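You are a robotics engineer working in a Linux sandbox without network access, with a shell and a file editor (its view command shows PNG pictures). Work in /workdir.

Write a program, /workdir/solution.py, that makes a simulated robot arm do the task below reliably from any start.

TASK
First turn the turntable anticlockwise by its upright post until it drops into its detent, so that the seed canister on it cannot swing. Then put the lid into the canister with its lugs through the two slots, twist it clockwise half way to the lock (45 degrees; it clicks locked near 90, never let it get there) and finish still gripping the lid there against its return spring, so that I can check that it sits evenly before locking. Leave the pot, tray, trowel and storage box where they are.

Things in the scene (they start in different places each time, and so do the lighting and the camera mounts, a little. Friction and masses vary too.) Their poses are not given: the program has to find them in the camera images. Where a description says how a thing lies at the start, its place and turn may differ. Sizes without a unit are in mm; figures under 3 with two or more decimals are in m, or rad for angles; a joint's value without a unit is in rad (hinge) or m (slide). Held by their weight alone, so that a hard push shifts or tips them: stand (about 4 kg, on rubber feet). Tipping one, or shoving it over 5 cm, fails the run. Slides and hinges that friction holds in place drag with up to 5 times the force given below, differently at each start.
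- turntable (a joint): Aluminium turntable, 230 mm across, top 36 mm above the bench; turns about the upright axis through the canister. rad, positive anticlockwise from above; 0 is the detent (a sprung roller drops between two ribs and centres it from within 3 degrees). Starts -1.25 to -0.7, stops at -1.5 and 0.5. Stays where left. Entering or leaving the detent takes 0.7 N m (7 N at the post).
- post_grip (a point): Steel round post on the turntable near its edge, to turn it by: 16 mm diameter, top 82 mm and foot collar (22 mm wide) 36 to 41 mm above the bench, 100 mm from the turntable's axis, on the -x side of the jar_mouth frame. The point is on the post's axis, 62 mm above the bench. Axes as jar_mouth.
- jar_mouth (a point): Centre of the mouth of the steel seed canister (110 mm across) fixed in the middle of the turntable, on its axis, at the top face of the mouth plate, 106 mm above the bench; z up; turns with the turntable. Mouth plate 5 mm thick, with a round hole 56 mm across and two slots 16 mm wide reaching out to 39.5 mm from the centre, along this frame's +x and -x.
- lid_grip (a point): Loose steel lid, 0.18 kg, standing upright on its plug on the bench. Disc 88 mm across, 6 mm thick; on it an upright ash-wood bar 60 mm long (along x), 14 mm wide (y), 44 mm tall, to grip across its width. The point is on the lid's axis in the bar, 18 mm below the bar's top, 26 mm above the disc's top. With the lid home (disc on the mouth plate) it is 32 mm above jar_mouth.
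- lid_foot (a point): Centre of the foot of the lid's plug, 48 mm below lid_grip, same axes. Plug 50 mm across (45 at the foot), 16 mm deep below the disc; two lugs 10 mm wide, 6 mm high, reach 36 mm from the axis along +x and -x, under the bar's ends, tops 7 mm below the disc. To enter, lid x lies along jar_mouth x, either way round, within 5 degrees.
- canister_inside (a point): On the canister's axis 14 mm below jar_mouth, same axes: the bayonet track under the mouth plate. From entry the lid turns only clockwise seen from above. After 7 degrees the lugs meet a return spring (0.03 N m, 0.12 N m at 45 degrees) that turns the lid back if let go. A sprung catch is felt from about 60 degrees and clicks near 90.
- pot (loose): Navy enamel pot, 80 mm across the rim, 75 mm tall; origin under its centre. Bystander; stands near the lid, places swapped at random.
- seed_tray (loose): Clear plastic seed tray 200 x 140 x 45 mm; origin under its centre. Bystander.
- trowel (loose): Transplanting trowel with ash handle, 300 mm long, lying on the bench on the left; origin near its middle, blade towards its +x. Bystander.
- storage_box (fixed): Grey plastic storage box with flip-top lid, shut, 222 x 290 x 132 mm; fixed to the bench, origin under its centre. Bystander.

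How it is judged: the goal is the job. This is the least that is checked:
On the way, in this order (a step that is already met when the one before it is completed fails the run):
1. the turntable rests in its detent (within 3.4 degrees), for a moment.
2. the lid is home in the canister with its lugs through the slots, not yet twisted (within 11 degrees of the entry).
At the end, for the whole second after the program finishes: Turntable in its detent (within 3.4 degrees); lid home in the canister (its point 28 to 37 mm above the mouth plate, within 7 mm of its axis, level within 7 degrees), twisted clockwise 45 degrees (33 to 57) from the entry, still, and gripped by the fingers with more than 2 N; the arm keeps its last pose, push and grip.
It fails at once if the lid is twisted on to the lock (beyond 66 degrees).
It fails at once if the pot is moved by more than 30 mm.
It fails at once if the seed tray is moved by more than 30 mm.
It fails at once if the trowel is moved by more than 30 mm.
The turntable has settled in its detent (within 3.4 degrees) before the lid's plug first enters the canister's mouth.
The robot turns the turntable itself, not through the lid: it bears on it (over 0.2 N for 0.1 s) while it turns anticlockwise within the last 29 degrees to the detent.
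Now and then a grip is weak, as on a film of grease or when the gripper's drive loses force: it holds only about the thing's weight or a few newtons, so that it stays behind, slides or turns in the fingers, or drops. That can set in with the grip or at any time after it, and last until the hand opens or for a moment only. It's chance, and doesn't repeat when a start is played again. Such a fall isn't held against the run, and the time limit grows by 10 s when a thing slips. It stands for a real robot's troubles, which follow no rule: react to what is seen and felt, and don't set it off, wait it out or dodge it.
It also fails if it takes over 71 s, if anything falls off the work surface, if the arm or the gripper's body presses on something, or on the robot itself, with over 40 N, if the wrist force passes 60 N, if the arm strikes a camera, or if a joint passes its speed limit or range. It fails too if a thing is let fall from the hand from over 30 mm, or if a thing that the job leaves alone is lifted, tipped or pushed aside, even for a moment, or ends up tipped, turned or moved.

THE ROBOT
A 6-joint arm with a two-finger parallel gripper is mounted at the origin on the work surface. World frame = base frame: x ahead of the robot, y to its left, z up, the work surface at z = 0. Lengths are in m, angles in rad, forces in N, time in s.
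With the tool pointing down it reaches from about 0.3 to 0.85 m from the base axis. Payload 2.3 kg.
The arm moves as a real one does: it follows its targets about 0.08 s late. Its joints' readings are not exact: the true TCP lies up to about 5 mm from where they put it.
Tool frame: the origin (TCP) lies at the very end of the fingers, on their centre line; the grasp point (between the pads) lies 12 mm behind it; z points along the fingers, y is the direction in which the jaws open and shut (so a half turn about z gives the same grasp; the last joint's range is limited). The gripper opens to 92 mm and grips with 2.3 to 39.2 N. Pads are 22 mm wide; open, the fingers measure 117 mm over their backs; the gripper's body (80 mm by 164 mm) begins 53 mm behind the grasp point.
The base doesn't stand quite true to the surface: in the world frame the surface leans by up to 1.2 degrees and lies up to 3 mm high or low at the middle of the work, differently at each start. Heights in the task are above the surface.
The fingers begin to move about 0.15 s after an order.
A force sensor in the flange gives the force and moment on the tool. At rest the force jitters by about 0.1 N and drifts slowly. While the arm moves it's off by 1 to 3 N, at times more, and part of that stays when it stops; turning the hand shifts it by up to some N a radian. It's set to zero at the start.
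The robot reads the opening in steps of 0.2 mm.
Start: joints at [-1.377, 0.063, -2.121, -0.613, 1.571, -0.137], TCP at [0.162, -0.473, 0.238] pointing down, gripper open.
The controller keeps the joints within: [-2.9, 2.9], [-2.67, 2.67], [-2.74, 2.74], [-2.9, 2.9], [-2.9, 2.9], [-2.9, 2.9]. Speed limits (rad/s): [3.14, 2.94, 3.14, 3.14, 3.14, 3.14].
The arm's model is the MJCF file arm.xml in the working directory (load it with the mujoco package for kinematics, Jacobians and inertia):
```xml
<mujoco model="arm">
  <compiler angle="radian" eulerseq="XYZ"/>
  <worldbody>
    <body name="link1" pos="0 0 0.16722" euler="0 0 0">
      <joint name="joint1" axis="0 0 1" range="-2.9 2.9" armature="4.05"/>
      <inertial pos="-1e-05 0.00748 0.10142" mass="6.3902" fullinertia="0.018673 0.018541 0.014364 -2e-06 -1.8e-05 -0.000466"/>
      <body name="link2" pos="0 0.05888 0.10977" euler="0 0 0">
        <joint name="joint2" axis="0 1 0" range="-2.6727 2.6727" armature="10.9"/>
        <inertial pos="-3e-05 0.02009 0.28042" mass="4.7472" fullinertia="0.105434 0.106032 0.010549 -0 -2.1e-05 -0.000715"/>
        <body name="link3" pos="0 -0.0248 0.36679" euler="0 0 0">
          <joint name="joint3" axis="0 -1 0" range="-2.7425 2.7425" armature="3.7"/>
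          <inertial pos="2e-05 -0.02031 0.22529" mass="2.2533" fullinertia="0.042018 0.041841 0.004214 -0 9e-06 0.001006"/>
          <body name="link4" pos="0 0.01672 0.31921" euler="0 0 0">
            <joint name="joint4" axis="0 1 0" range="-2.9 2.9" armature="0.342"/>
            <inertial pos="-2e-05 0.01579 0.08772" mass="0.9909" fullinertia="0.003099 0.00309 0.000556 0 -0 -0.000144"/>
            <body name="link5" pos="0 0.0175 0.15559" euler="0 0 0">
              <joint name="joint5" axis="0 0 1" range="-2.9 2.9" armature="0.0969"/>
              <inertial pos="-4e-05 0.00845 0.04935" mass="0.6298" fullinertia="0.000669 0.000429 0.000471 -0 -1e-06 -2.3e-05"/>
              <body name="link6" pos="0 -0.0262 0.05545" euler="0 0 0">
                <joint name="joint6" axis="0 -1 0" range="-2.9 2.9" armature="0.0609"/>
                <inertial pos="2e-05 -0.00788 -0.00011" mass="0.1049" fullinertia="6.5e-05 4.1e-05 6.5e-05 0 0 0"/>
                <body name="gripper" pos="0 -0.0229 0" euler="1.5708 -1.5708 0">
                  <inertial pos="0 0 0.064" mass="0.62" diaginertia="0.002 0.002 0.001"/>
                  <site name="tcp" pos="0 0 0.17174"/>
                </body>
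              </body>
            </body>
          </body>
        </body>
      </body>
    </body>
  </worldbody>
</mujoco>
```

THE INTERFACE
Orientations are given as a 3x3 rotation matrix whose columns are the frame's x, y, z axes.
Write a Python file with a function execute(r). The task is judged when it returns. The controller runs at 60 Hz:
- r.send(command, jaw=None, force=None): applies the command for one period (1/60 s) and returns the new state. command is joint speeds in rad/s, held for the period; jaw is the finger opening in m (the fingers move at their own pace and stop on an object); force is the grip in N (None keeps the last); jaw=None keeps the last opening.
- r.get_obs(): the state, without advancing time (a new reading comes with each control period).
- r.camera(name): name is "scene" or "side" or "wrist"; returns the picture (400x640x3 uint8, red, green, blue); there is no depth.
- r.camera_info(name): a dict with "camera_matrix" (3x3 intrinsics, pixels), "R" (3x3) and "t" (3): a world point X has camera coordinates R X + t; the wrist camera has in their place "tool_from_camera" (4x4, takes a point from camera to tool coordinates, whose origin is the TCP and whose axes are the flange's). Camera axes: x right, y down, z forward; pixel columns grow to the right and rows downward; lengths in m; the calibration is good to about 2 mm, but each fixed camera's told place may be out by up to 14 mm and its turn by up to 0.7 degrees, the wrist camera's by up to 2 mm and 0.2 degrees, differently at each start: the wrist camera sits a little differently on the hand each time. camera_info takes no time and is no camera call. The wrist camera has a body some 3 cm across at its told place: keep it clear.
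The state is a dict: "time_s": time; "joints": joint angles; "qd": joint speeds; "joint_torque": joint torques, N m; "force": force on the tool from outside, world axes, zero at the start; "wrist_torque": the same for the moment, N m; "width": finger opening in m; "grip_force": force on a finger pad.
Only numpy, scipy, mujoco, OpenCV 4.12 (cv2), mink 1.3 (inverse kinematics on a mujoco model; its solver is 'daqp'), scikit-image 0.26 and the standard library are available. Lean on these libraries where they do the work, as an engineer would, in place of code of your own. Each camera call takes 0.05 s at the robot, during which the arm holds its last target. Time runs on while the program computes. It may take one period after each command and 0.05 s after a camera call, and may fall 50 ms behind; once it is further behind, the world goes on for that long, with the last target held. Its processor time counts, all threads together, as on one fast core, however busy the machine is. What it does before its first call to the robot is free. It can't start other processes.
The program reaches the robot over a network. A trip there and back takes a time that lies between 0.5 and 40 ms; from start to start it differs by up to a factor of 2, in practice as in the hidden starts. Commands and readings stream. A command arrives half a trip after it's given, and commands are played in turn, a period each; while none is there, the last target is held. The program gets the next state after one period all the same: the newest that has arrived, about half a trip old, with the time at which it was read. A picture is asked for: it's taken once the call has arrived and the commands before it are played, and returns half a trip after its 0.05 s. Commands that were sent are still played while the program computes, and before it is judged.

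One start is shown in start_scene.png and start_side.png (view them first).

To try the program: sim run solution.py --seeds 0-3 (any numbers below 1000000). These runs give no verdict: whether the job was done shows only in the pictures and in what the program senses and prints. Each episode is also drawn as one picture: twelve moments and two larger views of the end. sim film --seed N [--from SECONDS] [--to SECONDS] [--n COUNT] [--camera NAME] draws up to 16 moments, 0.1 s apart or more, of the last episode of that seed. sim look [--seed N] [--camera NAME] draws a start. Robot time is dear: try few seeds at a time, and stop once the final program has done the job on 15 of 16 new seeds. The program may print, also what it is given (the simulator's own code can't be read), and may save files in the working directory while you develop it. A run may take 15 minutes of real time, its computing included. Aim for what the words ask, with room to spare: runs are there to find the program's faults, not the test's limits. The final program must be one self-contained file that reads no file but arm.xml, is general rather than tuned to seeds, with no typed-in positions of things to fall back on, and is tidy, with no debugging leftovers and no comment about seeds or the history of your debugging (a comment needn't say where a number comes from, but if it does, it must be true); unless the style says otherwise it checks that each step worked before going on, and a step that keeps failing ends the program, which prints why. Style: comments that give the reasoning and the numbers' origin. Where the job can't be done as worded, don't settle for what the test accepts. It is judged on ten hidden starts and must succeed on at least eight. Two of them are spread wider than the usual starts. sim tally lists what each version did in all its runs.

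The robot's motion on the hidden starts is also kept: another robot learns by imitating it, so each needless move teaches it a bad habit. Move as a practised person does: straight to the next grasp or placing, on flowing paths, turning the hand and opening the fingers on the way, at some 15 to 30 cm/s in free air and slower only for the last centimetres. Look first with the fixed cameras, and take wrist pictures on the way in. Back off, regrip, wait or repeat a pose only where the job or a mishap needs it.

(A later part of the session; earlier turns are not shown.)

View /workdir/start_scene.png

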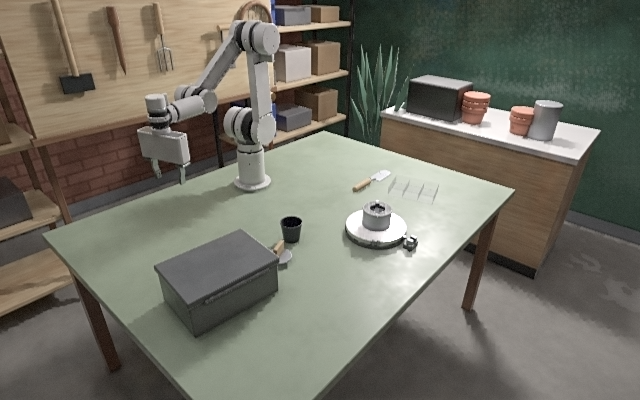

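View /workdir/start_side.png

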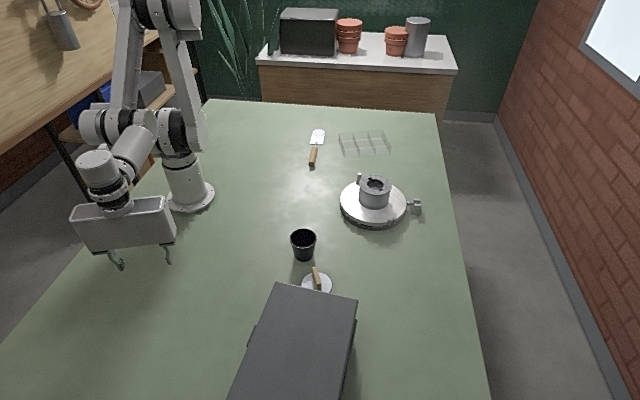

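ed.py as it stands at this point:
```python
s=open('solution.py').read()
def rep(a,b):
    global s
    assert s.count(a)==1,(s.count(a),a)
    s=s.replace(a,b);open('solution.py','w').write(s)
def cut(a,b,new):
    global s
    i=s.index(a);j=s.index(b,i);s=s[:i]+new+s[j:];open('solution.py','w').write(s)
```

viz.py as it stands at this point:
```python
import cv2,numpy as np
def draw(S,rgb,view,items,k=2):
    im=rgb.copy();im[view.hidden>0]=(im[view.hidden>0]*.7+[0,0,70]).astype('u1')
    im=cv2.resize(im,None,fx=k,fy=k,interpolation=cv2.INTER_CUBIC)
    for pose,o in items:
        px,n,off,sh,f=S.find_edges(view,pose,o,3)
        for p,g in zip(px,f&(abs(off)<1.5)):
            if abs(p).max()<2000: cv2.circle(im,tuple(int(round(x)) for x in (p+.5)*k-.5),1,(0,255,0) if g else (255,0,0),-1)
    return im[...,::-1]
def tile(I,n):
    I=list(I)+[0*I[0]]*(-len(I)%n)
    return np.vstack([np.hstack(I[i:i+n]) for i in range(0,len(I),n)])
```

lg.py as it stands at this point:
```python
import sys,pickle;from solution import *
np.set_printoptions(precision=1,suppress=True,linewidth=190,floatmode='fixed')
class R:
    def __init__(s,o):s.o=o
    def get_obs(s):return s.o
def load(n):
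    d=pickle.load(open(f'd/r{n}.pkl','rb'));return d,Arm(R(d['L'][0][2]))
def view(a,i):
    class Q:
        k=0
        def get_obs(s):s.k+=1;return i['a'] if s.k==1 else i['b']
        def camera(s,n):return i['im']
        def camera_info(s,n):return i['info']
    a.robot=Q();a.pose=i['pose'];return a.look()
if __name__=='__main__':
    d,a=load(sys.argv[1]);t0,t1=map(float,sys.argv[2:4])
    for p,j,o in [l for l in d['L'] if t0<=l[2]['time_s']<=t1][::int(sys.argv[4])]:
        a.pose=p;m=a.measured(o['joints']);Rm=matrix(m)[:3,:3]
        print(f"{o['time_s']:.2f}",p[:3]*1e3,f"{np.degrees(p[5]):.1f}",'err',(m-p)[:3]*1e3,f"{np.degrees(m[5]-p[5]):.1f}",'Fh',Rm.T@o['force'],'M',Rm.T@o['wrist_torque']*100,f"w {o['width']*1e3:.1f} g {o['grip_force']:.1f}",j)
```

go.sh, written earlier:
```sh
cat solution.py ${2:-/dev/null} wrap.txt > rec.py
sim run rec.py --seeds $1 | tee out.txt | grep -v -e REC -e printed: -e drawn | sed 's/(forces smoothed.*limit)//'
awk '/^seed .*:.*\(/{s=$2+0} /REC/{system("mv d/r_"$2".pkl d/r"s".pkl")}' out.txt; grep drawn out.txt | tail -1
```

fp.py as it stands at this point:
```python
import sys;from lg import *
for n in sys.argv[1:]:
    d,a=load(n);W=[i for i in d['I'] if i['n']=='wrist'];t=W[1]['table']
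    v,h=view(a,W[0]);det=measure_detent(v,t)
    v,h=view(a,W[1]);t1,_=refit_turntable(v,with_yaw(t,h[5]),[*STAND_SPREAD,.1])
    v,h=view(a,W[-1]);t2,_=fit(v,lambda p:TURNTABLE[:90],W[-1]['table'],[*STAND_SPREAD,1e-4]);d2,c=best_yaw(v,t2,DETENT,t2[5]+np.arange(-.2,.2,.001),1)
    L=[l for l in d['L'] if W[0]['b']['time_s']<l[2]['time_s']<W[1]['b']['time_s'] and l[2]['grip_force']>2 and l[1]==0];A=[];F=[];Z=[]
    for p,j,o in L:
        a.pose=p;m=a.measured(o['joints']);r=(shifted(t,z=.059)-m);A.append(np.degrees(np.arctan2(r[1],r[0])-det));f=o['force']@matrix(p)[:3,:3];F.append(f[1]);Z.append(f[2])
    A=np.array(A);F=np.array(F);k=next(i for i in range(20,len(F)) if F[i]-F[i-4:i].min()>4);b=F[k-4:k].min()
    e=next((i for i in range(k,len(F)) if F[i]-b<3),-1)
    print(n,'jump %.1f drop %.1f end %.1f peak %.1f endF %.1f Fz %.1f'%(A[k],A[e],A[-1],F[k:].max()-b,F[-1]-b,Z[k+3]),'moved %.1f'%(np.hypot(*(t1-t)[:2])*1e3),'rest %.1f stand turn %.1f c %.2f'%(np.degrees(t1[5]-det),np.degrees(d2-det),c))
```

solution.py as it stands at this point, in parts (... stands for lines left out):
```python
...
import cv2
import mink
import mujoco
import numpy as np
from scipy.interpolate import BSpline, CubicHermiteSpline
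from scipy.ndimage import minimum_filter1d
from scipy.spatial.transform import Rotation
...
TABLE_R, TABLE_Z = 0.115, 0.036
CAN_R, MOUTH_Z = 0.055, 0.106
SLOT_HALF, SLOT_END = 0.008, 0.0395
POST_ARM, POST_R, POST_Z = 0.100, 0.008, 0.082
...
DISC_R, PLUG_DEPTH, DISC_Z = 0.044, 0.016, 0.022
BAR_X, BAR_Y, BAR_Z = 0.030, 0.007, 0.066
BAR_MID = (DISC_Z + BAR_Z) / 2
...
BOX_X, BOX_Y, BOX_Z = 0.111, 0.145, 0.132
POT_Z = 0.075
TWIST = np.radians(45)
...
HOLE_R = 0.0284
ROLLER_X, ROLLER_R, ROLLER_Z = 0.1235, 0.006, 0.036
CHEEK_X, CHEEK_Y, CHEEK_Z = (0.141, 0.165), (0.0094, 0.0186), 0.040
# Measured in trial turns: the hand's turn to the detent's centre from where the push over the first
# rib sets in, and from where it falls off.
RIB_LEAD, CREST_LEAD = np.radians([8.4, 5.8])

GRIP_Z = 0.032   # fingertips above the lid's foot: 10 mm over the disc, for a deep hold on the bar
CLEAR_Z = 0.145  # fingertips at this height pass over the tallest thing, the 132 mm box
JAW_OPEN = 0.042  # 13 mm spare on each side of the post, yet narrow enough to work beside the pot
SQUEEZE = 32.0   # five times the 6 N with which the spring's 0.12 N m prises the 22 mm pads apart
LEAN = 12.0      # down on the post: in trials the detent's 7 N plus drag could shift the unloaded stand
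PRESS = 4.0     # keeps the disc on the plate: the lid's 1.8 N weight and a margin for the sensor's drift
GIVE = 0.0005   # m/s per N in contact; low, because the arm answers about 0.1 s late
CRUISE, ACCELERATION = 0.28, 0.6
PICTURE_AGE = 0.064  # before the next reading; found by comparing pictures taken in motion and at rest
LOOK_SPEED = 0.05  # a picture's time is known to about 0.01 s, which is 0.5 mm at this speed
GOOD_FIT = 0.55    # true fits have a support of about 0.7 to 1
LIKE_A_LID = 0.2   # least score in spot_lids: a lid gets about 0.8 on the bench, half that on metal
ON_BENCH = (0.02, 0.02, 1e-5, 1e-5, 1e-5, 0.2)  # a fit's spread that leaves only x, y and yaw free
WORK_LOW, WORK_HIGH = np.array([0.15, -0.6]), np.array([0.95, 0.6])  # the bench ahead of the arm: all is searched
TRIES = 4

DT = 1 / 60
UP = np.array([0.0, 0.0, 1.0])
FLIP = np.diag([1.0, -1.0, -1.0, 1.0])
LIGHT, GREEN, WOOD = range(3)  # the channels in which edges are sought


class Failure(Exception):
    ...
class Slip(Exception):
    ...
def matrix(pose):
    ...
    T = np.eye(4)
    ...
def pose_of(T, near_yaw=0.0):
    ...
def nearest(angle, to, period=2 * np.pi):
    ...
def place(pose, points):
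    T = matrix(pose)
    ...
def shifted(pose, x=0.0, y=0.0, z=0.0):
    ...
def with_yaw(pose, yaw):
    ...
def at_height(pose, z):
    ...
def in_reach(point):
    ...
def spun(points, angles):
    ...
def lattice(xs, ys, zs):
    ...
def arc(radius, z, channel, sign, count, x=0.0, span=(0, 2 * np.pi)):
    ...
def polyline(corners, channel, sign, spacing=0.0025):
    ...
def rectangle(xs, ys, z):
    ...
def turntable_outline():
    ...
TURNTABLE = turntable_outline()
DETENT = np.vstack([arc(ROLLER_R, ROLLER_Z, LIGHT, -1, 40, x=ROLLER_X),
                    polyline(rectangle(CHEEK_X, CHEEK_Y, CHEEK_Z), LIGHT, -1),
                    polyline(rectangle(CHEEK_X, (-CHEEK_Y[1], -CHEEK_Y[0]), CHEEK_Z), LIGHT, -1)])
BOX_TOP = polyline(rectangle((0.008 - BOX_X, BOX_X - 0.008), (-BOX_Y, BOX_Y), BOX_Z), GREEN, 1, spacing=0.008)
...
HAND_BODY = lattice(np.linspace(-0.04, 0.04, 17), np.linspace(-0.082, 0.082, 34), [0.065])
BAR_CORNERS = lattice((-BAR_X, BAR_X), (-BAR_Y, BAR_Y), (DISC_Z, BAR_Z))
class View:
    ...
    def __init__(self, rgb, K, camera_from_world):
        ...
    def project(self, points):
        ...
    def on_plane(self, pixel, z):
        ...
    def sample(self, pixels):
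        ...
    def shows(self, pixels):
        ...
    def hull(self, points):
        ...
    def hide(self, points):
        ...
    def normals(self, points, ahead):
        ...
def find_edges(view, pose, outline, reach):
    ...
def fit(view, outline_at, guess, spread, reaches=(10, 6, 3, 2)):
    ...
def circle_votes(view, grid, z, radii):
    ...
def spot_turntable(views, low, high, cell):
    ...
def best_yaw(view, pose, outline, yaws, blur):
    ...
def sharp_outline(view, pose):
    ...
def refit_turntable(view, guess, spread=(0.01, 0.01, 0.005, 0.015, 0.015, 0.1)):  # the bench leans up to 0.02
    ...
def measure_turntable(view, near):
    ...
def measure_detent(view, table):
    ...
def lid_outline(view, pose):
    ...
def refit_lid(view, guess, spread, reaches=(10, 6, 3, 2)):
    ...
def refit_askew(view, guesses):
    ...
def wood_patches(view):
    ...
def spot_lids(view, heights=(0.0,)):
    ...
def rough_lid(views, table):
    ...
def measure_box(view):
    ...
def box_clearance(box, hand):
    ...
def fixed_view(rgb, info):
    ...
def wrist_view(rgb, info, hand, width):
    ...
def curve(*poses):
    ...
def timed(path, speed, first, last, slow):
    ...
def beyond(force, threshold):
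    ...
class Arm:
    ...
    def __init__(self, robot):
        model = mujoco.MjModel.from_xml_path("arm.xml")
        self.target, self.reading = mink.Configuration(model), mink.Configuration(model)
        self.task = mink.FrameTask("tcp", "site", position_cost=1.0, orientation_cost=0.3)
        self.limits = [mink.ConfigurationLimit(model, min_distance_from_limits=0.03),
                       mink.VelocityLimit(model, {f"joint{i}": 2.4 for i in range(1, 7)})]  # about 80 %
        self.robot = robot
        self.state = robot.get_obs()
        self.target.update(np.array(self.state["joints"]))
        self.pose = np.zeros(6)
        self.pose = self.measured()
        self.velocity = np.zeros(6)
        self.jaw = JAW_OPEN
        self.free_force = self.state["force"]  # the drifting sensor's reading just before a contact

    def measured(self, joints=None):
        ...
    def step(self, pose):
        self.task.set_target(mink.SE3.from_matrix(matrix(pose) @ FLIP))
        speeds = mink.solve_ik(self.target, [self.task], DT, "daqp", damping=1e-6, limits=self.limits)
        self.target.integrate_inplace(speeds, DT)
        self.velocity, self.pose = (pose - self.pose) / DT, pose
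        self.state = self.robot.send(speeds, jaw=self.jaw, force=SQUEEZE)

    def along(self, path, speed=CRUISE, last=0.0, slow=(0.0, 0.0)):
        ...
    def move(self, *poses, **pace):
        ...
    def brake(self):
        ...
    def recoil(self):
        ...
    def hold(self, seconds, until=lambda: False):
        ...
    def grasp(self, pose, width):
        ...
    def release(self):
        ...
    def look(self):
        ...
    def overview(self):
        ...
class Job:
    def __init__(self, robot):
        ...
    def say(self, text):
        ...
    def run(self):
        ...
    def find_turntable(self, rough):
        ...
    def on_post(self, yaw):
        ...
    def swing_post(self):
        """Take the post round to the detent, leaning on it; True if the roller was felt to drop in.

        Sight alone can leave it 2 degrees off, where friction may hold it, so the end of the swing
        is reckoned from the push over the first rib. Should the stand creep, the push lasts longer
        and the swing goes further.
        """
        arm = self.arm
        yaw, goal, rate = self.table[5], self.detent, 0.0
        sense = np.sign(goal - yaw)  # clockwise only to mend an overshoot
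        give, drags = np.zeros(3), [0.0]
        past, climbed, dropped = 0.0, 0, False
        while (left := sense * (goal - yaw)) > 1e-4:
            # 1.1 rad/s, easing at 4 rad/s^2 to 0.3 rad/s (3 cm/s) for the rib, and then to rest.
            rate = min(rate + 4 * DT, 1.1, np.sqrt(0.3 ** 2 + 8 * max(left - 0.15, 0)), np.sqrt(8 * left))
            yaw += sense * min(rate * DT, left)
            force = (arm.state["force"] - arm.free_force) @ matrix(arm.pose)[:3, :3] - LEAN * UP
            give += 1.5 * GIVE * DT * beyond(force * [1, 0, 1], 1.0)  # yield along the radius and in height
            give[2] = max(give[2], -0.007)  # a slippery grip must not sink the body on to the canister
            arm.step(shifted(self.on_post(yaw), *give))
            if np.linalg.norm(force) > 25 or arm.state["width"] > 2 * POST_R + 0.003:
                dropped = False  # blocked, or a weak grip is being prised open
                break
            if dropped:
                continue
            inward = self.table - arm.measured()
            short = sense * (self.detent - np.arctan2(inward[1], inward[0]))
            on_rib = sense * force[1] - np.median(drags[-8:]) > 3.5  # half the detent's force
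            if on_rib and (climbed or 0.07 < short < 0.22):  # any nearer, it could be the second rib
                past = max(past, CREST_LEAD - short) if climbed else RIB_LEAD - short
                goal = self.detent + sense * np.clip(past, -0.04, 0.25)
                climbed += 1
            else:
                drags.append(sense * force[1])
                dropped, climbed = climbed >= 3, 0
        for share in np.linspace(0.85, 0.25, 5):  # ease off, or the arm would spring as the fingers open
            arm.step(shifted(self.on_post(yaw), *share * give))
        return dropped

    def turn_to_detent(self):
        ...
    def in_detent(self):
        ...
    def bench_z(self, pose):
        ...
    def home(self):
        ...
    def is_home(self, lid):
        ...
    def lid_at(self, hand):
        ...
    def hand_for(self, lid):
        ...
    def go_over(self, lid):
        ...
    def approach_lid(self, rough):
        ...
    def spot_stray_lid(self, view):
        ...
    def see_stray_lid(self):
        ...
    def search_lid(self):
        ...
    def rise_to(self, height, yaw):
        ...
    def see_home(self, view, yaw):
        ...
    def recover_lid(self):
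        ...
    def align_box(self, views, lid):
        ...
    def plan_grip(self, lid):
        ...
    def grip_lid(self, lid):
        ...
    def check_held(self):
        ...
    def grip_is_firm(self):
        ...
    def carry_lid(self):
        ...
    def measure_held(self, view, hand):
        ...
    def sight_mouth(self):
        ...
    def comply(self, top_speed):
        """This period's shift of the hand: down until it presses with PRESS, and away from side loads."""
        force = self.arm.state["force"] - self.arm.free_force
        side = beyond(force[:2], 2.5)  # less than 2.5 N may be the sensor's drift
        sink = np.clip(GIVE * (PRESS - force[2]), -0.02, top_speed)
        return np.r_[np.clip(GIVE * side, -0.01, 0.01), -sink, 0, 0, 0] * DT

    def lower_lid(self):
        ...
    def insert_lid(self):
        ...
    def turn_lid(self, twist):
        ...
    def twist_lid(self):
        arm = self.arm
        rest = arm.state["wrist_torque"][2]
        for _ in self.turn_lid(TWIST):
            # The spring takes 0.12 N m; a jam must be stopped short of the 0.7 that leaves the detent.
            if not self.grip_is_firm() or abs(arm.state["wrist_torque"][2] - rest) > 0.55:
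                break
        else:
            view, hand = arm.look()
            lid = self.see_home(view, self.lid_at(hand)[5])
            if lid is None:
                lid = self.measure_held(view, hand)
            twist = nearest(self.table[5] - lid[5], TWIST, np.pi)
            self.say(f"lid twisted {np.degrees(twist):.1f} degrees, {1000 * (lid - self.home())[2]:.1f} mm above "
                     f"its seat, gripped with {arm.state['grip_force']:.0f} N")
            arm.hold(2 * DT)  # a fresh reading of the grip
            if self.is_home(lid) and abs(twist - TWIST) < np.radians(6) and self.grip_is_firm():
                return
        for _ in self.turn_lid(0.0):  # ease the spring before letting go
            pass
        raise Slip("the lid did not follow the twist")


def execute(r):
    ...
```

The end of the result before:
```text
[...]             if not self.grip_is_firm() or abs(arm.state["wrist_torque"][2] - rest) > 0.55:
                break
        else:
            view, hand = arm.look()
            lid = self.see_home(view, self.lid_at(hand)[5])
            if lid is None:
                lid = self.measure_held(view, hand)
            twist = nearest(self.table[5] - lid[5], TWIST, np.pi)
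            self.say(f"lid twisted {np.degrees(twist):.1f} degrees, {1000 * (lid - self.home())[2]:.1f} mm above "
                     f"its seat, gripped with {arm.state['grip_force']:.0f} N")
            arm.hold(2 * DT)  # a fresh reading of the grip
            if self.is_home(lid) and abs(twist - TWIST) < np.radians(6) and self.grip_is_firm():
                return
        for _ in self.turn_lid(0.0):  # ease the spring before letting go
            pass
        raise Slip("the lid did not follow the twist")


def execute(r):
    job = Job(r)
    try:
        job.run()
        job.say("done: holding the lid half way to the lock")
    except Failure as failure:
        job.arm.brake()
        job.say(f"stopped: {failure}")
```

```bash
cd /workdir; python3 - <<'E'
from ed import *
rep("np.radians(6) and self.grip_is_firm()","np.radians(8) and self.grip_is_firm()")
cut("GRIP_Z = 0.032","\nDT = 1",'''GRIP_Z = 0.032       # fingertips above the lid's foot: 10 mm over the disc, for a deep hold on the bar
CLEAR_Z = 0.145      # fingertips at this height pass over the tallest thing, the 132 mm box
JAW_OPEN = 0.042     # 13 mm spare on each side of the post, yet narrow enough to work beside the pot
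SQUEEZE = 32.0       # five times the 6 N with which the spring's 0.12 N m prises the 22 mm pads apart
LEAN = 12.0          # down on the post: without it the detent's 7 N plus drag can shift the stand
PRESS = 4.0          # keeps the disc on the plate: the lid's 1.8 N weight and a margin for the sensor's drift
GIVE = 0.0005        # m/s per N in contact; low, because the arm answers about 0.1 s late
CRUISE = 0.28        # in free air, within the 15 to 30 cm/s asked for
ACCELERATION = 0.6   # reaches that speed in half a second
PICTURE_AGE = 0.064  # before the next reading; found by comparing pictures taken in motion and at rest
LOOK_SPEED = 0.05    # a picture's time is known to about 0.01 s, which is 0.5 mm at this speed
GOOD_FIT = 0.55      # true fits have a support of about 0.7 to 1
LIKE_A_LID = 0.2     # least score in spot_lids: a lid gets about 0.8 on the bench, half that on metal
TRIES = 4            # grips on the post, and on the lid, before giving up
ON_BENCH = (0.02, 0.02, 1e-5, 1e-5, 1e-5, 0.2)  # a fit's spread that leaves only x, y and yaw free
WORK_LOW, WORK_HIGH = np.array([0.15, -0.6]), np.array([0.95, 0.6])  # the bench ahead of the arm
''')
E
sim run solution.py --seeds 100-107 | grep -v printed: | sed 's/(forces smoothed.*limit)//'
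```

```text
seed 100: ran (17.13 s, 0.09 s of it while the program computed)
  peaks : {'wrist_N': 17.95, 'joint_speed': 0.4}
      3.1 s  turntable seen at -41.5 degrees
      6.4 s  turntable rests in its detent, at 0.7 degrees
     14.2 s  lid bears -0.8 mm above its expected seat
     15.8 s  lid twisted 43.4 degrees, -2.1 mm above its seat, gripped with 32 N
     15.8 s  done: holding the lid half way to the lock
seed 101: ran (17.31 s, 0.08 s of it while the program computed)
  peaks : {'wrist_N': 15.86, 'joint_speed': 0.42}
      3.1 s  turntable seen at -62.3 degrees
      6.8 s  turntable rests in its detent, at 0.2 degrees
     14.4 s  lid bears -1.3 mm above its expected seat
     15.9 s  lid twisted 42.7 degrees, -0.4 mm above its seat, gripped with 32 N
     16.0 s  done: holding the lid half way to the lock
seed 102: ran (17.19 s, 0.07 s of it while the program computed)
  peaks : {'wrist_N': 18.38, 'joint_speed': 0.65}
      3.2 s  turntable seen at -50.0 degrees
      6.7 s  turntable rests in its detent, at 0.0 degrees
     14.3 s  lid bears -1.3 mm above its expected seat
     15.8 s  lid twisted 43.5 degrees, -1.1 mm above its seat, gripped with 32 N
     15.8 s  done: holding the lid half way to the lock
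seed 103: ran (19.8 s, 0.08 s of it while the program computed)
  peaks : {'wrist_N': 32.0, 'joint_speed': 0.41}
      3.3 s  turntable seen at -44.9 degrees
      6.5 s  the turntable stopped short of the rib: taking hold again
      9.3 s  turntable seen at -0.3 degrees
      9.3 s  turntable rests in its detent, at -0.3 degrees
     16.9 s  lid bears -0.0 mm above its expected seat
     18.4 s  lid twisted 45.8 degrees, -0.7 mm above its seat, gripped with 32 N
     18.5 s  done: holding the lid half way to the lock
seed 104: ran (18.11 s, 0.1 s of it while the program computed)
  peaks : {'wrist_N': 17.16, 'joint_speed': 0.4}
      3.2 s  turntable seen at -59.8 degrees
      6.9 s  turntable rests in its detent, at 0.0 degrees
     15.2 s  lid bears -1.7 mm above its expected seat
     16.8 s  lid twisted 43.0 degrees, -0.5 mm above its seat, gripped with 32 N
     16.8 s  done: holding the lid half way to the lock
seed 105: ran (18.07 s, 0.09 s of it while the program computed)
  peaks : {'wrist_N': 18.35, 'joint_speed': 0.4}
      3.5 s  turntable seen at -59.7 degrees
      7.0 s  turntable rests in its detent, at 0.3 degrees
     15.2 s  lid bears -1.4 mm above its expected seat
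     16.7 s  lid twisted 43.5 degrees, -0.7 mm above its seat, gripped with 32 N
     16.8 s  done: holding the lid half way to the lock
seed 106: ran (17.12 s, 0.09 s of it while the program computed)
  peaks : {'wrist_N': 18.72, 'joint_speed': 0.4}
      3.3 s  turntable seen at -41.3 degrees
      6.6 s  turntable rests in its detent, at -0.2 degrees
     14.2 s  lid bears 1.6 mm above its expected seat
     15.8 s  lid twisted 45.2 degrees, 0.2 mm above its seat, gripped with 32 N
     15.8 s  done: holding the lid half way to the lock
seed 107: ran (16.87 s, 0.09 s of it while the program computed)
  peaks : {'wrist_N': 19.74, 'joint_speed': 0.44}
      2.9 s  turntable seen at -56.2 degrees
      6.5 s  turntable rests in its detent, at 0.6 degrees
     14.0 s  lid bears 0.8 mm above its expected seat
     15.5 s  lid twisted 42.5 degrees, -0.1 mm above its seat, gripped with 32 N
     15.5 s  done: holding the lid half way to the lock
seed 100 drawn, picture: /workdir/pics/film_69_100.png
seed 101 drawn, picture: /workdir/pics/film_69_101.png
seed 102 drawn, picture: /workdir/pics/film_69_102.png
seed 103 drawn, picture: /workdir/pics/film_69_103.png
seed 104 drawn, picture: /workdir/pics/film_69_104.png
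seed 105 drawn, picture: /workdir/pics/film_69_105.png
seed 106 drawn, picture: /workdir/pics/film_69_106.png
seed 107 drawn, picture: /workdir/pics/film_69_107.png
8 run
```

```bash
cd /workdir; sim film --seed 103 --from 4.8 --to 8.1 --n 16 --camera wrist; cat > ends.py <<'E'
import sys,cv2,numpy as np;from viz import tile
cv2.imwrite('m.png',tile([cv2.putText(cv2.imread(f)[675:,50:550].copy(),f[-7:-4],(400,30),0,1,(0,255,255),2) for f in sys.argv[1:]],4))
E
python3 ends.py pics/film_69_10*.png; ls -t pics | head -1; cp pics/$(ls -t pics | head -1) m2.png
```

View /workdir/m.png

View /workdir/m2.png

```text
picture: /workdir/pics/part_1_103.png
part_1_103.png
```

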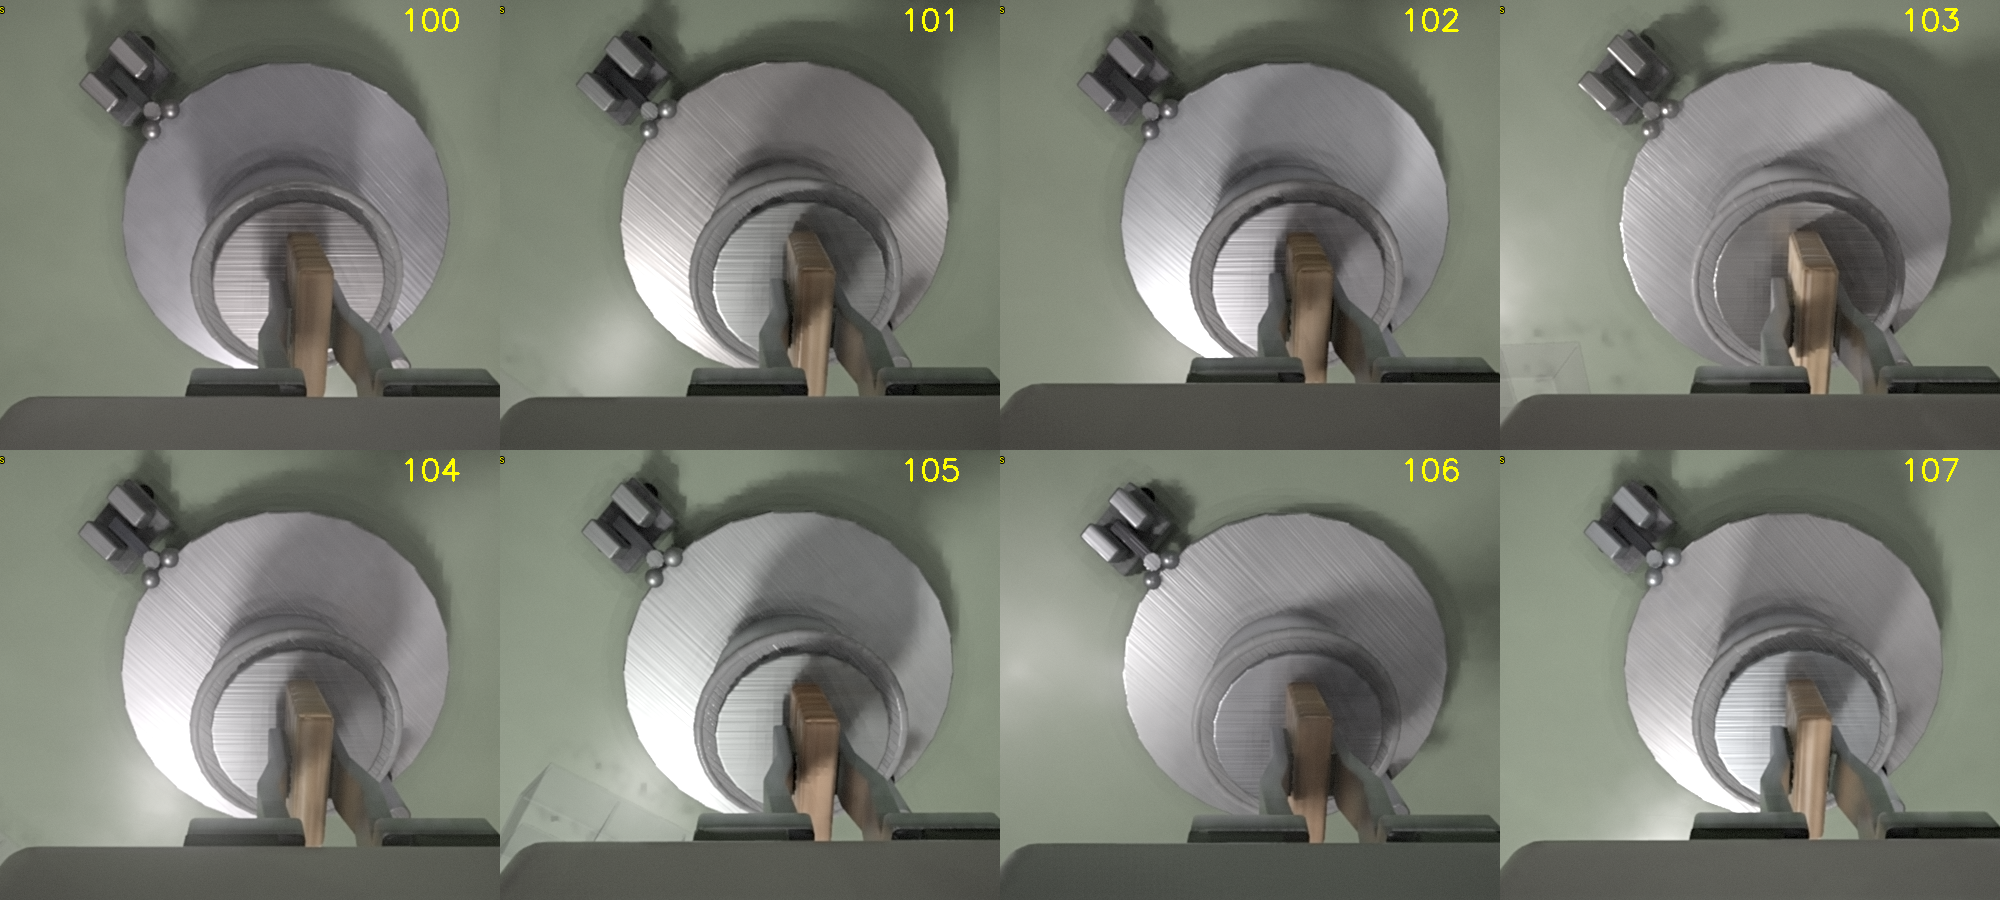

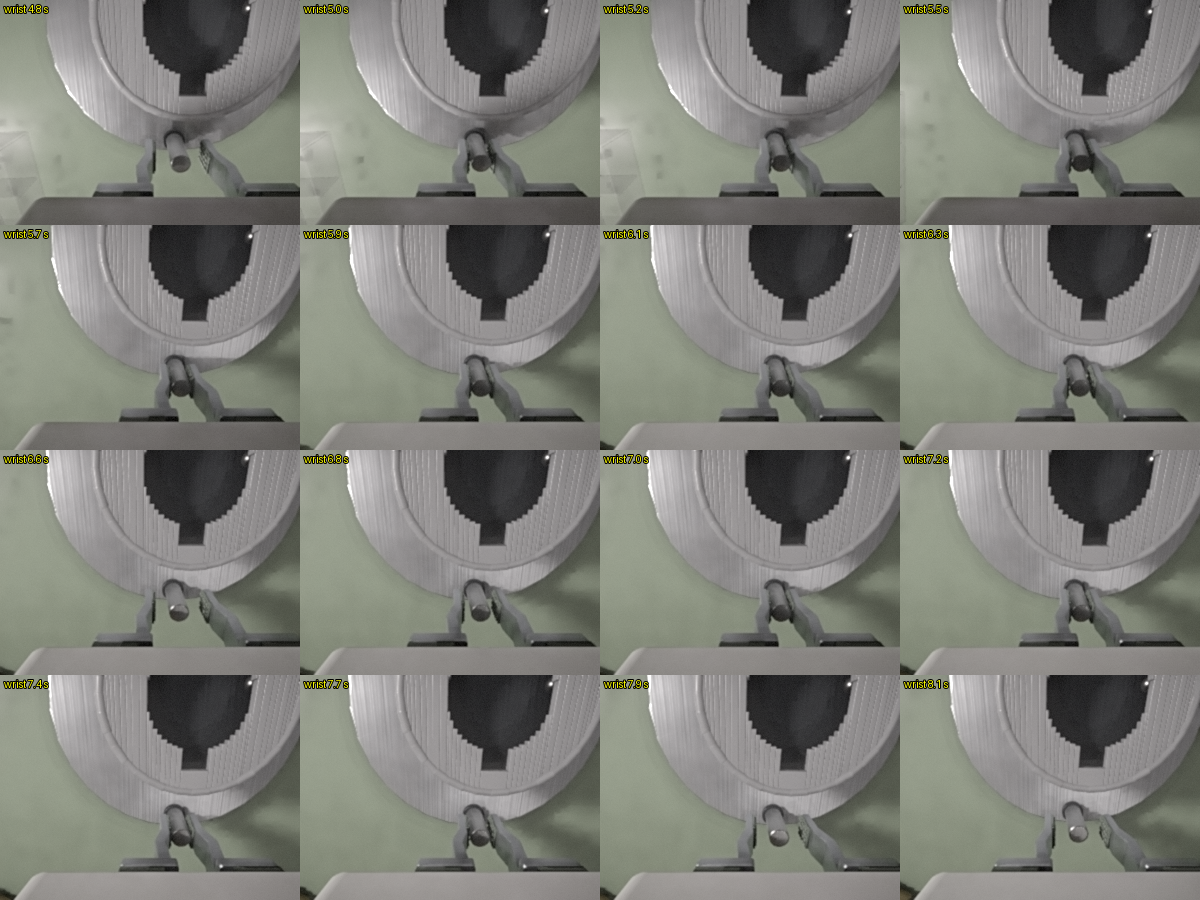

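```bash
cd /workdir; bash go.sh 103; python3 lg.py 103 5.0 7.0 3
```

```text
seed 103: ran (19.86 s, 0.09 s of it while the program computed)
  peaks : {'wrist_N': 31.74, 'joint_speed': 0.41}
      3.4 s  turntable seen at -44.8 degrees
      6.5 s  the turntable stopped short of the rib: taking hold again
      9.3 s  turntable seen at -0.3 degrees
      9.3 s  turntable rests in its detent, at -0.3 degrees
     17.0 s  lid bears -0.3 mm above its expected seat
     18.5 s  lid twisted 46.4 degrees, -0.4 mm above its seat, gripped with 32 N
     18.5 s  done: holding the lid half way to the lock
1 run
seed 103 drawn, picture: /workdir/pics/film_70_103.png
5.00 [553.3 133.1  58.7] -30.5 err [0.4 0.1 0.7] 0.0 Fh [-0.8  0.9 -0.1] M [ 5.0  3.0 -0.4] w 20.3 g 0.0 0.0
5.05 [553.3 133.1  58.7] -30.5 err [0.5 0.2 1.0] 0.0 Fh [ 1.6  3.2 -4.0] M [ 51.7 -40.3  -2.5] w 15.2 g 32.0 0.0
5.10 [553.1 132.5  58.1] -30.2 err [0.8 0.8 1.5] -0.4 Fh [ 0.8  3.2 -4.8] M [ 50.9 -23.3  -2.1] w 15.2 g 32.0 0.0
5.15 [552.3 131.0  57.5] -29.2 err [1.6 2.3 2.1] -1.2 Fh [ 0.3  2.7 -4.5] M [ 39.0 -12.9  -7.0] w 15.2 g 32.0 0.0
5.20 [551.0 128.7  57.0] -27.7 err [2.9 4.5 2.7] -2.2 Fh [-4.6  2.4 -1.1] M [ 26.4  82.3 -19.3] w 15.2 g 32.0 0.0
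5.25 [549.2 125.5  56.6] -25.6 err [4.4 7.1 3.0] -3.2 Fh [-9.3  1.7  6.1] M [  0.8 173.6 -34.9] w 15.2 g 32.0 0.0
5.30 [547.0 121.4  56.4] -22.9 err [5.9 9.6 3.0] -4.2 Fh [-10.4   2.7  12.9] M [ 13.9 189.4 -27.9] w 15.2 g 32.0 0.0
5.35 [544.6 116.4  56.5] -19.8 err [ 6.9 11.9  2.9] -5.2 Fh [-13.5   2.7  17.7] M [ 10.7 231.7 -37.0] w 15.2 g 32.0 0.0
5.40 [542.4 111.3  56.7] -16.6 err [ 7.0 12.9  2.7] -5.7 Fh [-9.0  3.1 14.4] M [ 12.0 159.1 -36.8] w 15.2 g 32.0 0.0
5.45 [540.8 106.0  56.7] -13.5 err [ 6.4 12.8  2.7] -5.8 Fh [-2.2  3.0  7.7] M [ 22.7  42.2 -26.0] w 15.2 g 32.0 0.0
5.50 [539.7 100.5  56.5] -10.3 err [ 5.4 12.3  2.9] -5.9 Fh [ 5.5  3.5 -0.2] M [ 42.2 -95.1 -12.3] w 15.2 g 32.0 0.0
5.55 [539.1  94.9  56.0] -7.2 err [ 4.4 12.0  3.3] -6.0 Fh [ 5.9  4.5 -0.8] M [  59.6 -101.0   -4.5] w 15.2 g 32.0 0.0
5.60 [538.7  89.4  55.7] -4.0 err [ 3.6 12.1  3.6] -6.0 Fh [-2.6  3.6  7.2] M [59.8 34.6 -6.7] w 15.2 g 32.0 0.0
5.65 [538.2  83.9  55.7] -0.9 err [ 3.3 12.5  3.5] -6.0 Fh [-13.1   4.2  19.4] M [ 55.6 228.7  -9.9] w 15.2 g 32.0 0.0
5.70 [537.7  79.1  56.0] 1.8 err [ 3.3 11.9  3.0] -5.5 Fh [-16.8   5.2  25.5] M [ 55.5 295.6 -13.2] w 15.2 g 32.0 0.0
5.75 [537.4  75.4  56.5] 3.8 err [ 3.3 10.2  2.6] -4.6 Fh [-6.8  5.0 15.6] M [ 58.1 113.9  -8.7] w 15.2 g 32.0 0.0
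5.80 [537.6  72.8  56.4] 5.3 err [3.0 7.8 2.8] -3.6 Fh [ 9.2  3.8 -2.7] M [  64.0 -180.5   -0.3] w 15.2 g 32.0 0.0
5.85 [538.1  71.2  55.8] 6.2 err [2.4 5.4 3.5] -2.5 Fh [ 9.4  5.4 -6.0] M [  74.6 -188.7    5.1] w 15.2 g 32.0 0.0
5.90 [538.7  69.7  55.3] 7.1 err [2.1 4.1 4.0] -1.9 Fh [ 4.6  5.6 -1.3] M [ 82.6 -98.1   8.2] w 15.2 g 32.0 0.0
5.95 [538.9  68.2  55.0] 8.0 err [2.0 4.6 4.1] -1.7 Fh [-9.1 12.7 15.4] M [200.8 164.1  -6.1] w 15.2 g 32.0 0.0
6.00 [538.7  66.6  55.3] 8.8 err [2.5 5.3 3.7] -1.6 Fh [-19.7  11.4  27.7] M [179.9 366.9 -15.7] w 15.2 g 32.0 0.0
6.05 [539.6  66.8  56.7] 8.8 err [1.8 3.7 2.2] -0.7 Fh [-16.1   9.3  25.7] M [147.6 287.4 -16.2] w 15.2 g 32.0 0.0
6.10 [540.3  66.9  57.9] 8.8 err [1.1 2.3 1.1] -0.1 Fh [-7.7  7.8 14.2] M [123.9 140.8 -10.4] w 15.2 g 32.0 0.042
6.15 [540.3  66.9  57.9] 8.8 err [1.1 1.8 1.3] 0.0 Fh [ 4.6  7.7 -0.1] M [115.6 -97.8 -10.4] w 15.2 g 32.0 0.042
6.20 [540.3  66.9  57.9] 8.8 err [1.1 1.8 1.3] 0.1 Fh [ 4.6  7.2 -6.4] M [104.1 -95.8 -10.6] w 15.2 g 32.0 0.042
6.25 [540.3  66.9  57.9] 8.8 err [1.1 1.8 1.3] 0.1 Fh [ 3.3  7.0 -5.0] M [103.5 -70.6 -12.3] w 15.2 g 32.0 0.042
6.30 [540.3  66.9  57.9] 8.8 err [1.1 1.3 1.4] 0.1 Fh [-0.9  2.0  0.1] M [9.5 3.5 0.7] w 17.5 g 0.0 0.042
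6.35 [540.3  66.9  57.9] 8.8 err [1.1 0.6 1.4] 0.1 Fh [-0.6  2.5  0.1] M [10.1  2.3  0.3] w 22.3 g 0.0 0.042
6.48 [540.3  66.9  58.0] 8.8 err [1.0 0.0 1.1] 0.1 Fh [-0.3  2.4 -0.1] M [10.6  2.9  1.5] w 38.5 g 0.0 0.042
6.53 [540.3  67.6  58.2] 8.4 err [ 0.9 -0.8  0.9] 0.5 Fh [-0.8  1.9  0.2] M [10.6  3.1  0.9] w 40.7 g 0.0 0.0
6.58 [540.4  68.6  58.4] 7.9 err [ 0.8 -1.7  0.5] 0.8 Fh [-0.6  1.9  0.0] M [9.6 2.1 0.1] w 41.5 g 0.0 0.0
6.63 [540.4  68.8  58.5] 7.8 err [ 0.5 -1.8  0.2] 0.5 Fh [-0.8  1.8  0.4] M [8.4 2.0 1.7] w 41.8 g 0.0 0.0
6.68 [540.4  68.8  58.5] 7.8 err [ 0.3 -1.4 -0.0] 0.1 Fh [-1.0  1.9 -0.1] M [ 9.8  3.8 -0.3] w 41.1 g 0.0 0.0
6.73 [540.4  68.8  58.5] 7.8 err [ 0.3 -1.0 -0.0] -0.0 Fh [-0.5  1.8  0.0] M [11.2  3.7 -0.8] w 36.7 g 0.0 0.0
6.78 [540.4  68.8  58.5] 7.8 err [ 0.4 -0.8  0.1] -0.0 Fh [-0.9  1.9  0.1] M [10.2  3.2  0.5] w 30.9 g 0.0 0.0
6.83 [540.4  68.8  58.5] 7.8 err [ 0.5 -0.7  0.1] -0.0 Fh [-0.7  1.7  0.1] M [8.5 3.2 0.9] w 24.5 g 0.0 0.0
6.88 [540.4  68.8  58.5] 7.8 err [ 0.5 -0.6  0.2] -0.0 Fh [-0.8  2.2 -0.1] M [10.9  2.0 -0.5] w 18.1 g 0.0 0.0
6.93 [540.4  68.7  58.4] 7.8 err [ 0.4 -0.0  0.3] -0.1 Fh [-0.4  1.2 -0.7] M [-2.0  2.0 -0.2] w 15.2 g 32.0 0.0
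6.98 [540.6  67.7  57.9] 8.4 err [0.2 0.9 0.8] -0.7 Fh [ 0.2  1.4 -1.6] M [  5.4 -16.0   1.9] w 15.2 g 32.0 0.0
```

```bash
cd /workdir; python3 - <<'E'
from ed import *
rep('''just before a contact
''','''just before a contact
        self.slow_force = self.state["force"]  # smoothed over 0.12 s, so yielding can't feed the arm's 3 Hz sway
''')
rep('''force=SQUEEZE)
''','''force=SQUEEZE)
        self.slow_force = self.slow_force + DT / 0.12 * (self.state["force"] - self.slow_force)
''')
cut('''            force = (arm.state["force"] - arm.free_force) @''','''            give[2] = max''','''            axes = matrix(arm.pose)[:3, :3]
            force, load = (([arm.state["force"], arm.slow_force] - arm.free_force) @ axes) - LEAN * UP
            give += GIVE * DT * beyond(load * [1, 0, 1], 1.0)  # yield along the radius and in height
''')
rep("give, drags = np.zeros(3), [0.0]","give, drags = -0.001 * UP, [0.0]  # the first millimetre down starts the lean at once")
rep('''force = self.arm.state["force"] - self.arm.free_force''','''force = self.arm.slow_force - self.arm.free_force''')
E
sed -i 's/^for n in sys/STAND_SPREAD=(.005,.005,.0003,.001,.001)\nfor n in sys/' fp.py
bash go.sh 103; python3 lg.py 103 5.0 6.7 4; bash go.sh 23-24; bash go.sh 30-32; python3 fp.py 103 23 24 30 31 32; python3 lg.py 103 14.2 16.5 8
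```

```text
seed 103: ran (17.92 s, 0.09 s of it while the program computed)
  peaks : {'wrist_N': 19.0, 'joint_speed': 0.41}
      3.4 s  turntable seen at -44.8 degrees
      6.8 s  turntable rests in its detent, at 0.3 degrees
     15.0 s  lid bears -0.5 mm above its expected seat
     16.6 s  lid twisted 42.6 degrees, -0.3 mm above its seat, gripped with 32 N
     16.6 s  done: holding the lid half way to the lock
1 run
seed 103 drawn, picture: /workdir/pics/film_71_103.png
5.00 [553.3 133.1  58.7] -30.5 err [0.4 0.1 0.7] 0.0 Fh [-0.8  0.9 -0.1] M [ 5.0  3.0 -0.4] w 20.3 g 0.0 0.0
5.07 [553.3 133.0  57.6] -30.5 err [0.5 0.3 2.1] -0.1 Fh [ 0.9  3.1 -4.9] M [ 51.9 -20.6  -1.4] w 15.2 g 32.0 0.0
5.13 [552.5 131.7  57.1] -29.6 err [1.3 1.7 2.5] -0.9 Fh [-2.8  0.6 -1.0] M [-1.0 40.4 -4.4] w 15.2 g 32.0 0.0
5.20 [550.9 128.8  56.7] -27.7 err [3.1 4.6 2.8] -2.2 Fh [-11.1  -2.4  10.3] M [-63.5 202.8 -21.4] w 15.2 g 32.0 0.0
5.27 [548.5 124.2  56.5] -24.8 err [5.0 8.3 3.0] -3.5 Fh [-8.7  2.6 10.0] M [ 16.6 145.2 -23.6] w 15.2 g 32.0 0.0
5.33 [545.7 118.0  56.3] -20.8 err [ 6.4 11.6  3.1] -4.9 Fh [-14.6   2.5  17.8] M [  7.5 243.6 -36.7] w 15.2 g 32.0 0.0
5.40 [543.1 111.1  56.2] -16.6 err [ 6.6 13.3  3.2] -5.6 Fh [-10.8   4.5  14.7] M [ 41.0 190.3 -21.2] w 15.2 g 32.0 0.0
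5.47 [540.9 104.0  56.2] -12.4 err [ 5.9 13.5  3.1] -5.8 Fh [-5.9  4.3 11.7] M [ 48.7 109.3 -13.0] w 15.2 g 32.0 0.0
5.53 [539.4  96.8  56.2] -8.2 err [ 5.0 13.2  3.1] -5.9 Fh [-3.4  5.3  8.6] M [62.6 53.9 -4.4] w 15.2 g 32.0 0.0
5.60 [538.5  89.4  56.1] -4.0 err [ 4.1 13.0  3.1] -5.9 Fh [-3.0  4.6  7.9] M [77.0 42.0  0.4] w 15.2 g 32.0 0.0
5.67 [538.2  82.2  56.1] 0.0 err [ 3.3 12.7  3.1] -5.8 Fh [-3.9  5.7  9.5] M [84.3 55.2  3.2] w 15.2 g 32.0 0.0
5.73 [538.2  76.6  56.0] 3.2 err [ 2.6 10.9  3.1] -4.9 Fh [-3.9  6.8 10.2] M [89.1 63.2  7.4] w 15.2 g 32.0 0.0
5.80 [538.4  72.9  56.0] 5.3 err [2.3 8.1 3.1] -3.5 Fh [-4.4  5.4 10.7] M [95.2 68.5 14.2] w 15.2 g 32.0 0.0
5.87 [538.6  70.7  56.0] 6.5 err [2.4 5.4 3.1] -2.2 Fh [-5.1  7.4 12.8] M [102.9  93.1  20.2] w 15.2 g 32.0 0.0
5.93 [538.7  68.7  56.0] 7.7 err [2.5 4.5 3.1] -1.7 Fh [-6.7  9.5 14.1] M [149.3 114.3  17.3] w 15.2 g 32.0 0.0
6.00 [538.9  66.7  56.0] 8.8 err [2.4 5.9 3.0] -1.5 Fh [-5.5 13.4 13.6] M [214.5 104.3  -4.3] w 15.2 g 32.0 0.0
6.07 [539.1  64.6  56.1] 10.0 err [2.4 6.1 3.0] -1.5 Fh [-3.3 10.3 11.1] M [164.8  55.5  -6.4] w 15.2 g 32.0 0.0
6.13 [539.3  62.6  56.1] 11.1 err [2.4 5.8 3.0] -1.5 Fh [-1.4  8.8  9.2] M [134.0  16.9  -1.4] w 15.2 g 32.0 0.0
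6.20 [539.7  60.6  56.1] 12.3 err [2.4 5.5 3.1] -1.5 Fh [3.1 7.5 5.3] M [108.3 -66.0   3.6] w 15.2 g 32.0 0.0
6.27 [540.1  58.6  56.0] 13.4 err [2.3 5.2 3.2] -1.5 Fh [10.0  5.9 -0.8] M [  83.9 -197.1    5.7] w 15.2 g 32.0 0.0
6.33 [540.9  58.2  56.7] 13.7 err [1.9 3.4 2.5] -0.7 Fh [12.0  4.1 -6.3] M [  60.3 -232.4   10.6] w 15.2 g 32.0 0.0
6.40 [542.0  58.5  58.1] 13.7 err [1.3 1.5 1.1] -0.1 Fh [ 9.2  3.7 -3.8] M [  50.9 -177.1   20.0] w 15.2 g 32.0 0.042
6.47 [542.0  58.5  58.1] 13.7 err [1.4 1.1 1.1] 0.1 Fh [ 3.8  4.3 -2.1] M [ 52.2 -80.6  20.6] w 15.2 g 32.0 0.042
6.53 [542.0  58.5  58.1] 13.7 err [1.4 1.1 1.2] 0.1 Fh [ 7.7  2.9 -9.6] M [  33.4 -156.8   20.0] w 15.2 g 32.0 0.042
6.60 [542.0  58.5  58.1] 13.7 err [1.4 0.7 1.3] 0.1 Fh [-0.7  1.7  0.2] M [ 8.4 -0.1  1.0] w 17.5 g 0.0 0.042
6.67 [542.0  58.5  58.1] 13.7 err [1.4 0.5 1.3] 0.1 Fh [-0.8  1.9 -0.3] M [10.3  3.4 -0.1] w 24.3 g 0.0 0.042
seed 23: ran (19.09 s, 0.07 s of it while the program computed)
  peaks : {'wrist_N': 16.28, 'joint_speed': 0.39}
      3.5 s  turntable seen at -51.0 degrees
      7.0 s  turntable rests in its detent, at 0.4 degrees
     16.2 s  lid bears -1.2 mm above its expected seat
     17.7 s  lid twisted 43.1 degrees, -1.4 mm above its seat, gripped with 32 N
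     17.8 s  done: holding the lid half way to the lock
seed 24: ran (16.71 s, 0.09 s of it while the program computed)
  peaks : {'wrist_N': 29.88, 'joint_speed': 0.44}
      2.8 s  turntable seen at -54.5 degrees
      6.4 s  turntable rests in its detent, at 0.0 degrees
     13.8 s  lid bears -1.5 mm above its expected seat
     15.3 s  lid twisted 42.4 degrees, -0.8 mm above its seat, gripped with 32 N
     15.4 s  done: holding the lid half way to the lock
2 run
seed 24 drawn, picture: /workdir/pics/film_73_24.png
seed 30: ran (17.27 s, 0.09 s of it while the program computed)
  peaks : {'wrist_N': 28.45, 'joint_speed': 0.46}
      3.0 s  turntable seen at -46.8 degrees
      6.5 s  turntable rests in its detent, at -0.1 degrees
     14.4 s  lid bears -1.0 mm above its expected seat
     15.9 s  lid twisted 45.3 degrees, -0.2 mm above its seat, gripped with 32 N
     15.9 s  done: holding the lid half way to the lock
seed 31: ran (17.65 s, 0.09 s of it while the program computed)
  peaks : {'wrist_N': 16.42, 'joint_speed': 0.47}
      3.2 s  turntable seen at -51.0 degrees
      6.6 s  turntable rests in its detent, at -0.1 degrees
     14.8 s  lid bears 1.6 mm above its expected seat
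     16.3 s  lid twisted 42.6 degrees, 0.1 mm above its seat, gripped with 32 N
     16.3 s  done: holding the lid half way to the lock
seed 32: ran (17.14 s, 0.1 s of it while the program computed)
  peaks : {'wrist_N': 19.39, 'joint_speed': 0.62}
      3.2 s  turntable seen at -50.8 degrees
      6.6 s  turntable rests in its detent, at -0.1 degrees
     14.2 s  lid bears -2.7 mm above its expected seat
     15.8 s  lid twisted 42.8 degrees, -1.4 mm above its seat, gripped with 32 N
     15.8 s  done: holding the lid half way to the lock
3 run
seed 32 drawn, picture: /workdir/pics/film_76_32.png
103 jump -8.9 drop -7.2 end -1.4 peak 7.0 endF -3.3 Fz 13.6 moved 1.3 rest 0.4 stand turn -0.1 c 0.22
23 jump -8.6 drop -5.6 end -1.6 peak 8.0 endF -1.4 Fz 7.3 moved 0.2 rest 0.5 stand turn -0.0 c 0.25
24 jump -8.9 drop -6.8 end -0.9 peak 6.6 endF -5.9 Fz 2.7 moved 2.8 rest 0.4 stand turn 0.0 c 0.25
30 jump -8.1 drop -5.6 end -0.5 peak 8.6 endF -3.0 Fz 5.5 moved 1.2 rest 0.6 stand turn -0.1 c 0.41
31 jump -10.0 drop -7.7 end -2.1 peak 8.3 endF -2.8 Fz 7.4 moved 1.8 rest 0.1 stand turn -0.1 c 0.26
32 jump -8.4 drop -5.3 end -0.4 peak 7.7 endF -2.4 Fz 5.8 moved 0.4 rest 0.2 stand turn -0.1 c 0.21
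14.21 [639.9  81.3 131.3] 14.0 err [ 0.6 -0.0  3.3] -0.0 Fh [-0.5  2.4 -1.5] M [10.3  2.9  2.8] w 13.9 g 32.0 0.0
14.34 [639.9  81.3 128.9] 14.0 err [ 0.4 -0.0  1.8] -0.0 Fh [-0.9  2.6 -1.0] M [9.5 2.0 0.3] w 13.9 g 32.0 0.0
14.47 [639.9  81.3 127.5] 14.0 err [ 0.4 -0.0  1.2] -0.0 Fh [-0.6  2.2 -1.5] M [9.2 2.9 0.6] w 13.9 g 32.0 0.0
14.61 [639.9  81.3 126.4] 14.0 err [ 0.6 -0.0  1.4] -0.0 Fh [-0.6  1.8 -1.4] M [10.2  3.3  0.7] w 13.9 g 32.0 0.0
14.74 [639.9  81.3 125.3] 14.0 err [ 0.6 -0.0  1.6] -0.0 Fh [-0.5  2.1 -1.4] M [9.5 2.4 0.7] w 13.9 g 32.0 0.0
14.88 [639.9  81.3 124.3] 14.0 err [ 0.6 -0.0  1.4] -0.0 Fh [-0.7  2.2 -1.6] M [10.8  2.6  1.5] w 13.9 g 32.0 0.0
15.01 [639.9  81.3 123.2] 14.0 err [1.0 0.0 1.9] -0.0 Fh [-1.0  2.0  2.2] M [23.3  5.2  3.4] w 13.9 g 32.0 0.0
15.14 [639.9  81.2 123.0] 12.1 err [1.5 0.1 2.0] 1.7 Fh [-2.1  2.1  6.2] M [39.2 14.7  5.5] w 13.9 g 32.0 0.0
15.28 [639.9  81.2 123.2] 6.5 err [1.5 0.3 1.8] 4.0 Fh [-2.1  2.5  6.0] M [44.7 12.7  4.9] w 13.9 g 32.0 0.0
15.41 [639.9  81.1 123.3] 0.8 err [1.5 0.5 1.6] 4.2 Fh [-1.7  2.9  5.3] M [56.5 10.0  5.5] w 13.9 g 32.0 0.0
15.54 [639.9  81.0 123.5] -4.9 err [1.5 0.6 1.4] 4.2 Fh [-1.9  4.1  4.6] M [57.6  6.2  6.6] w 13.9 g 32.0 0.0
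15.68 [639.9  81.0 123.6] -10.6 err [1.5 0.7 1.3] 4.2 Fh [-1.6  3.1  4.7] M [53.6  0.5  7.9] w 13.9 g 32.0 0.0
15.81 [639.9  80.9 123.8] -16.4 err [1.5 0.7 1.2] 4.2 Fh [-0.7  3.6  3.7] M [52.5  4.3  9.5] w 13.9 g 32.0 0.0
15.94 [639.8  80.8 123.9] -22.1 err [1.5 0.8 1.1] 4.3 Fh [-1.6  3.9  3.4] M [52.1  3.5  8.6] w 13.9 g 32.0 0.0
16.07 [639.8  80.8 123.9] -27.8 err [1.6 0.9 1.0] 4.3 Fh [-1.2  4.0  3.1] M [55.7 -1.3 10.9] w 13.9 g 32.0 0.0
16.21 [639.8  80.7 124.0] -31.0 err [1.6 0.9 1.0] 2.1 Fh [-0.6  3.7  2.4] M [60.2 -9.0 12.6] w 13.9 g 32.0 0.0
16.34 [639.8  80.8 124.0] -31.0 err [1.5 0.9 1.0] 0.2 Fh [-0.2  4.1  2.5] M [62.9 -8.8 11.0] w 13.9 g 32.0 0.0
16.48 [639.9  80.8 124.0] -31.0 err [1.2 0.6 1.0] 0.1 Fh [-0.1  4.6  2.9] M [ 68.5 -15.6  11.1] w 13.9 g 32.0 0.0
```

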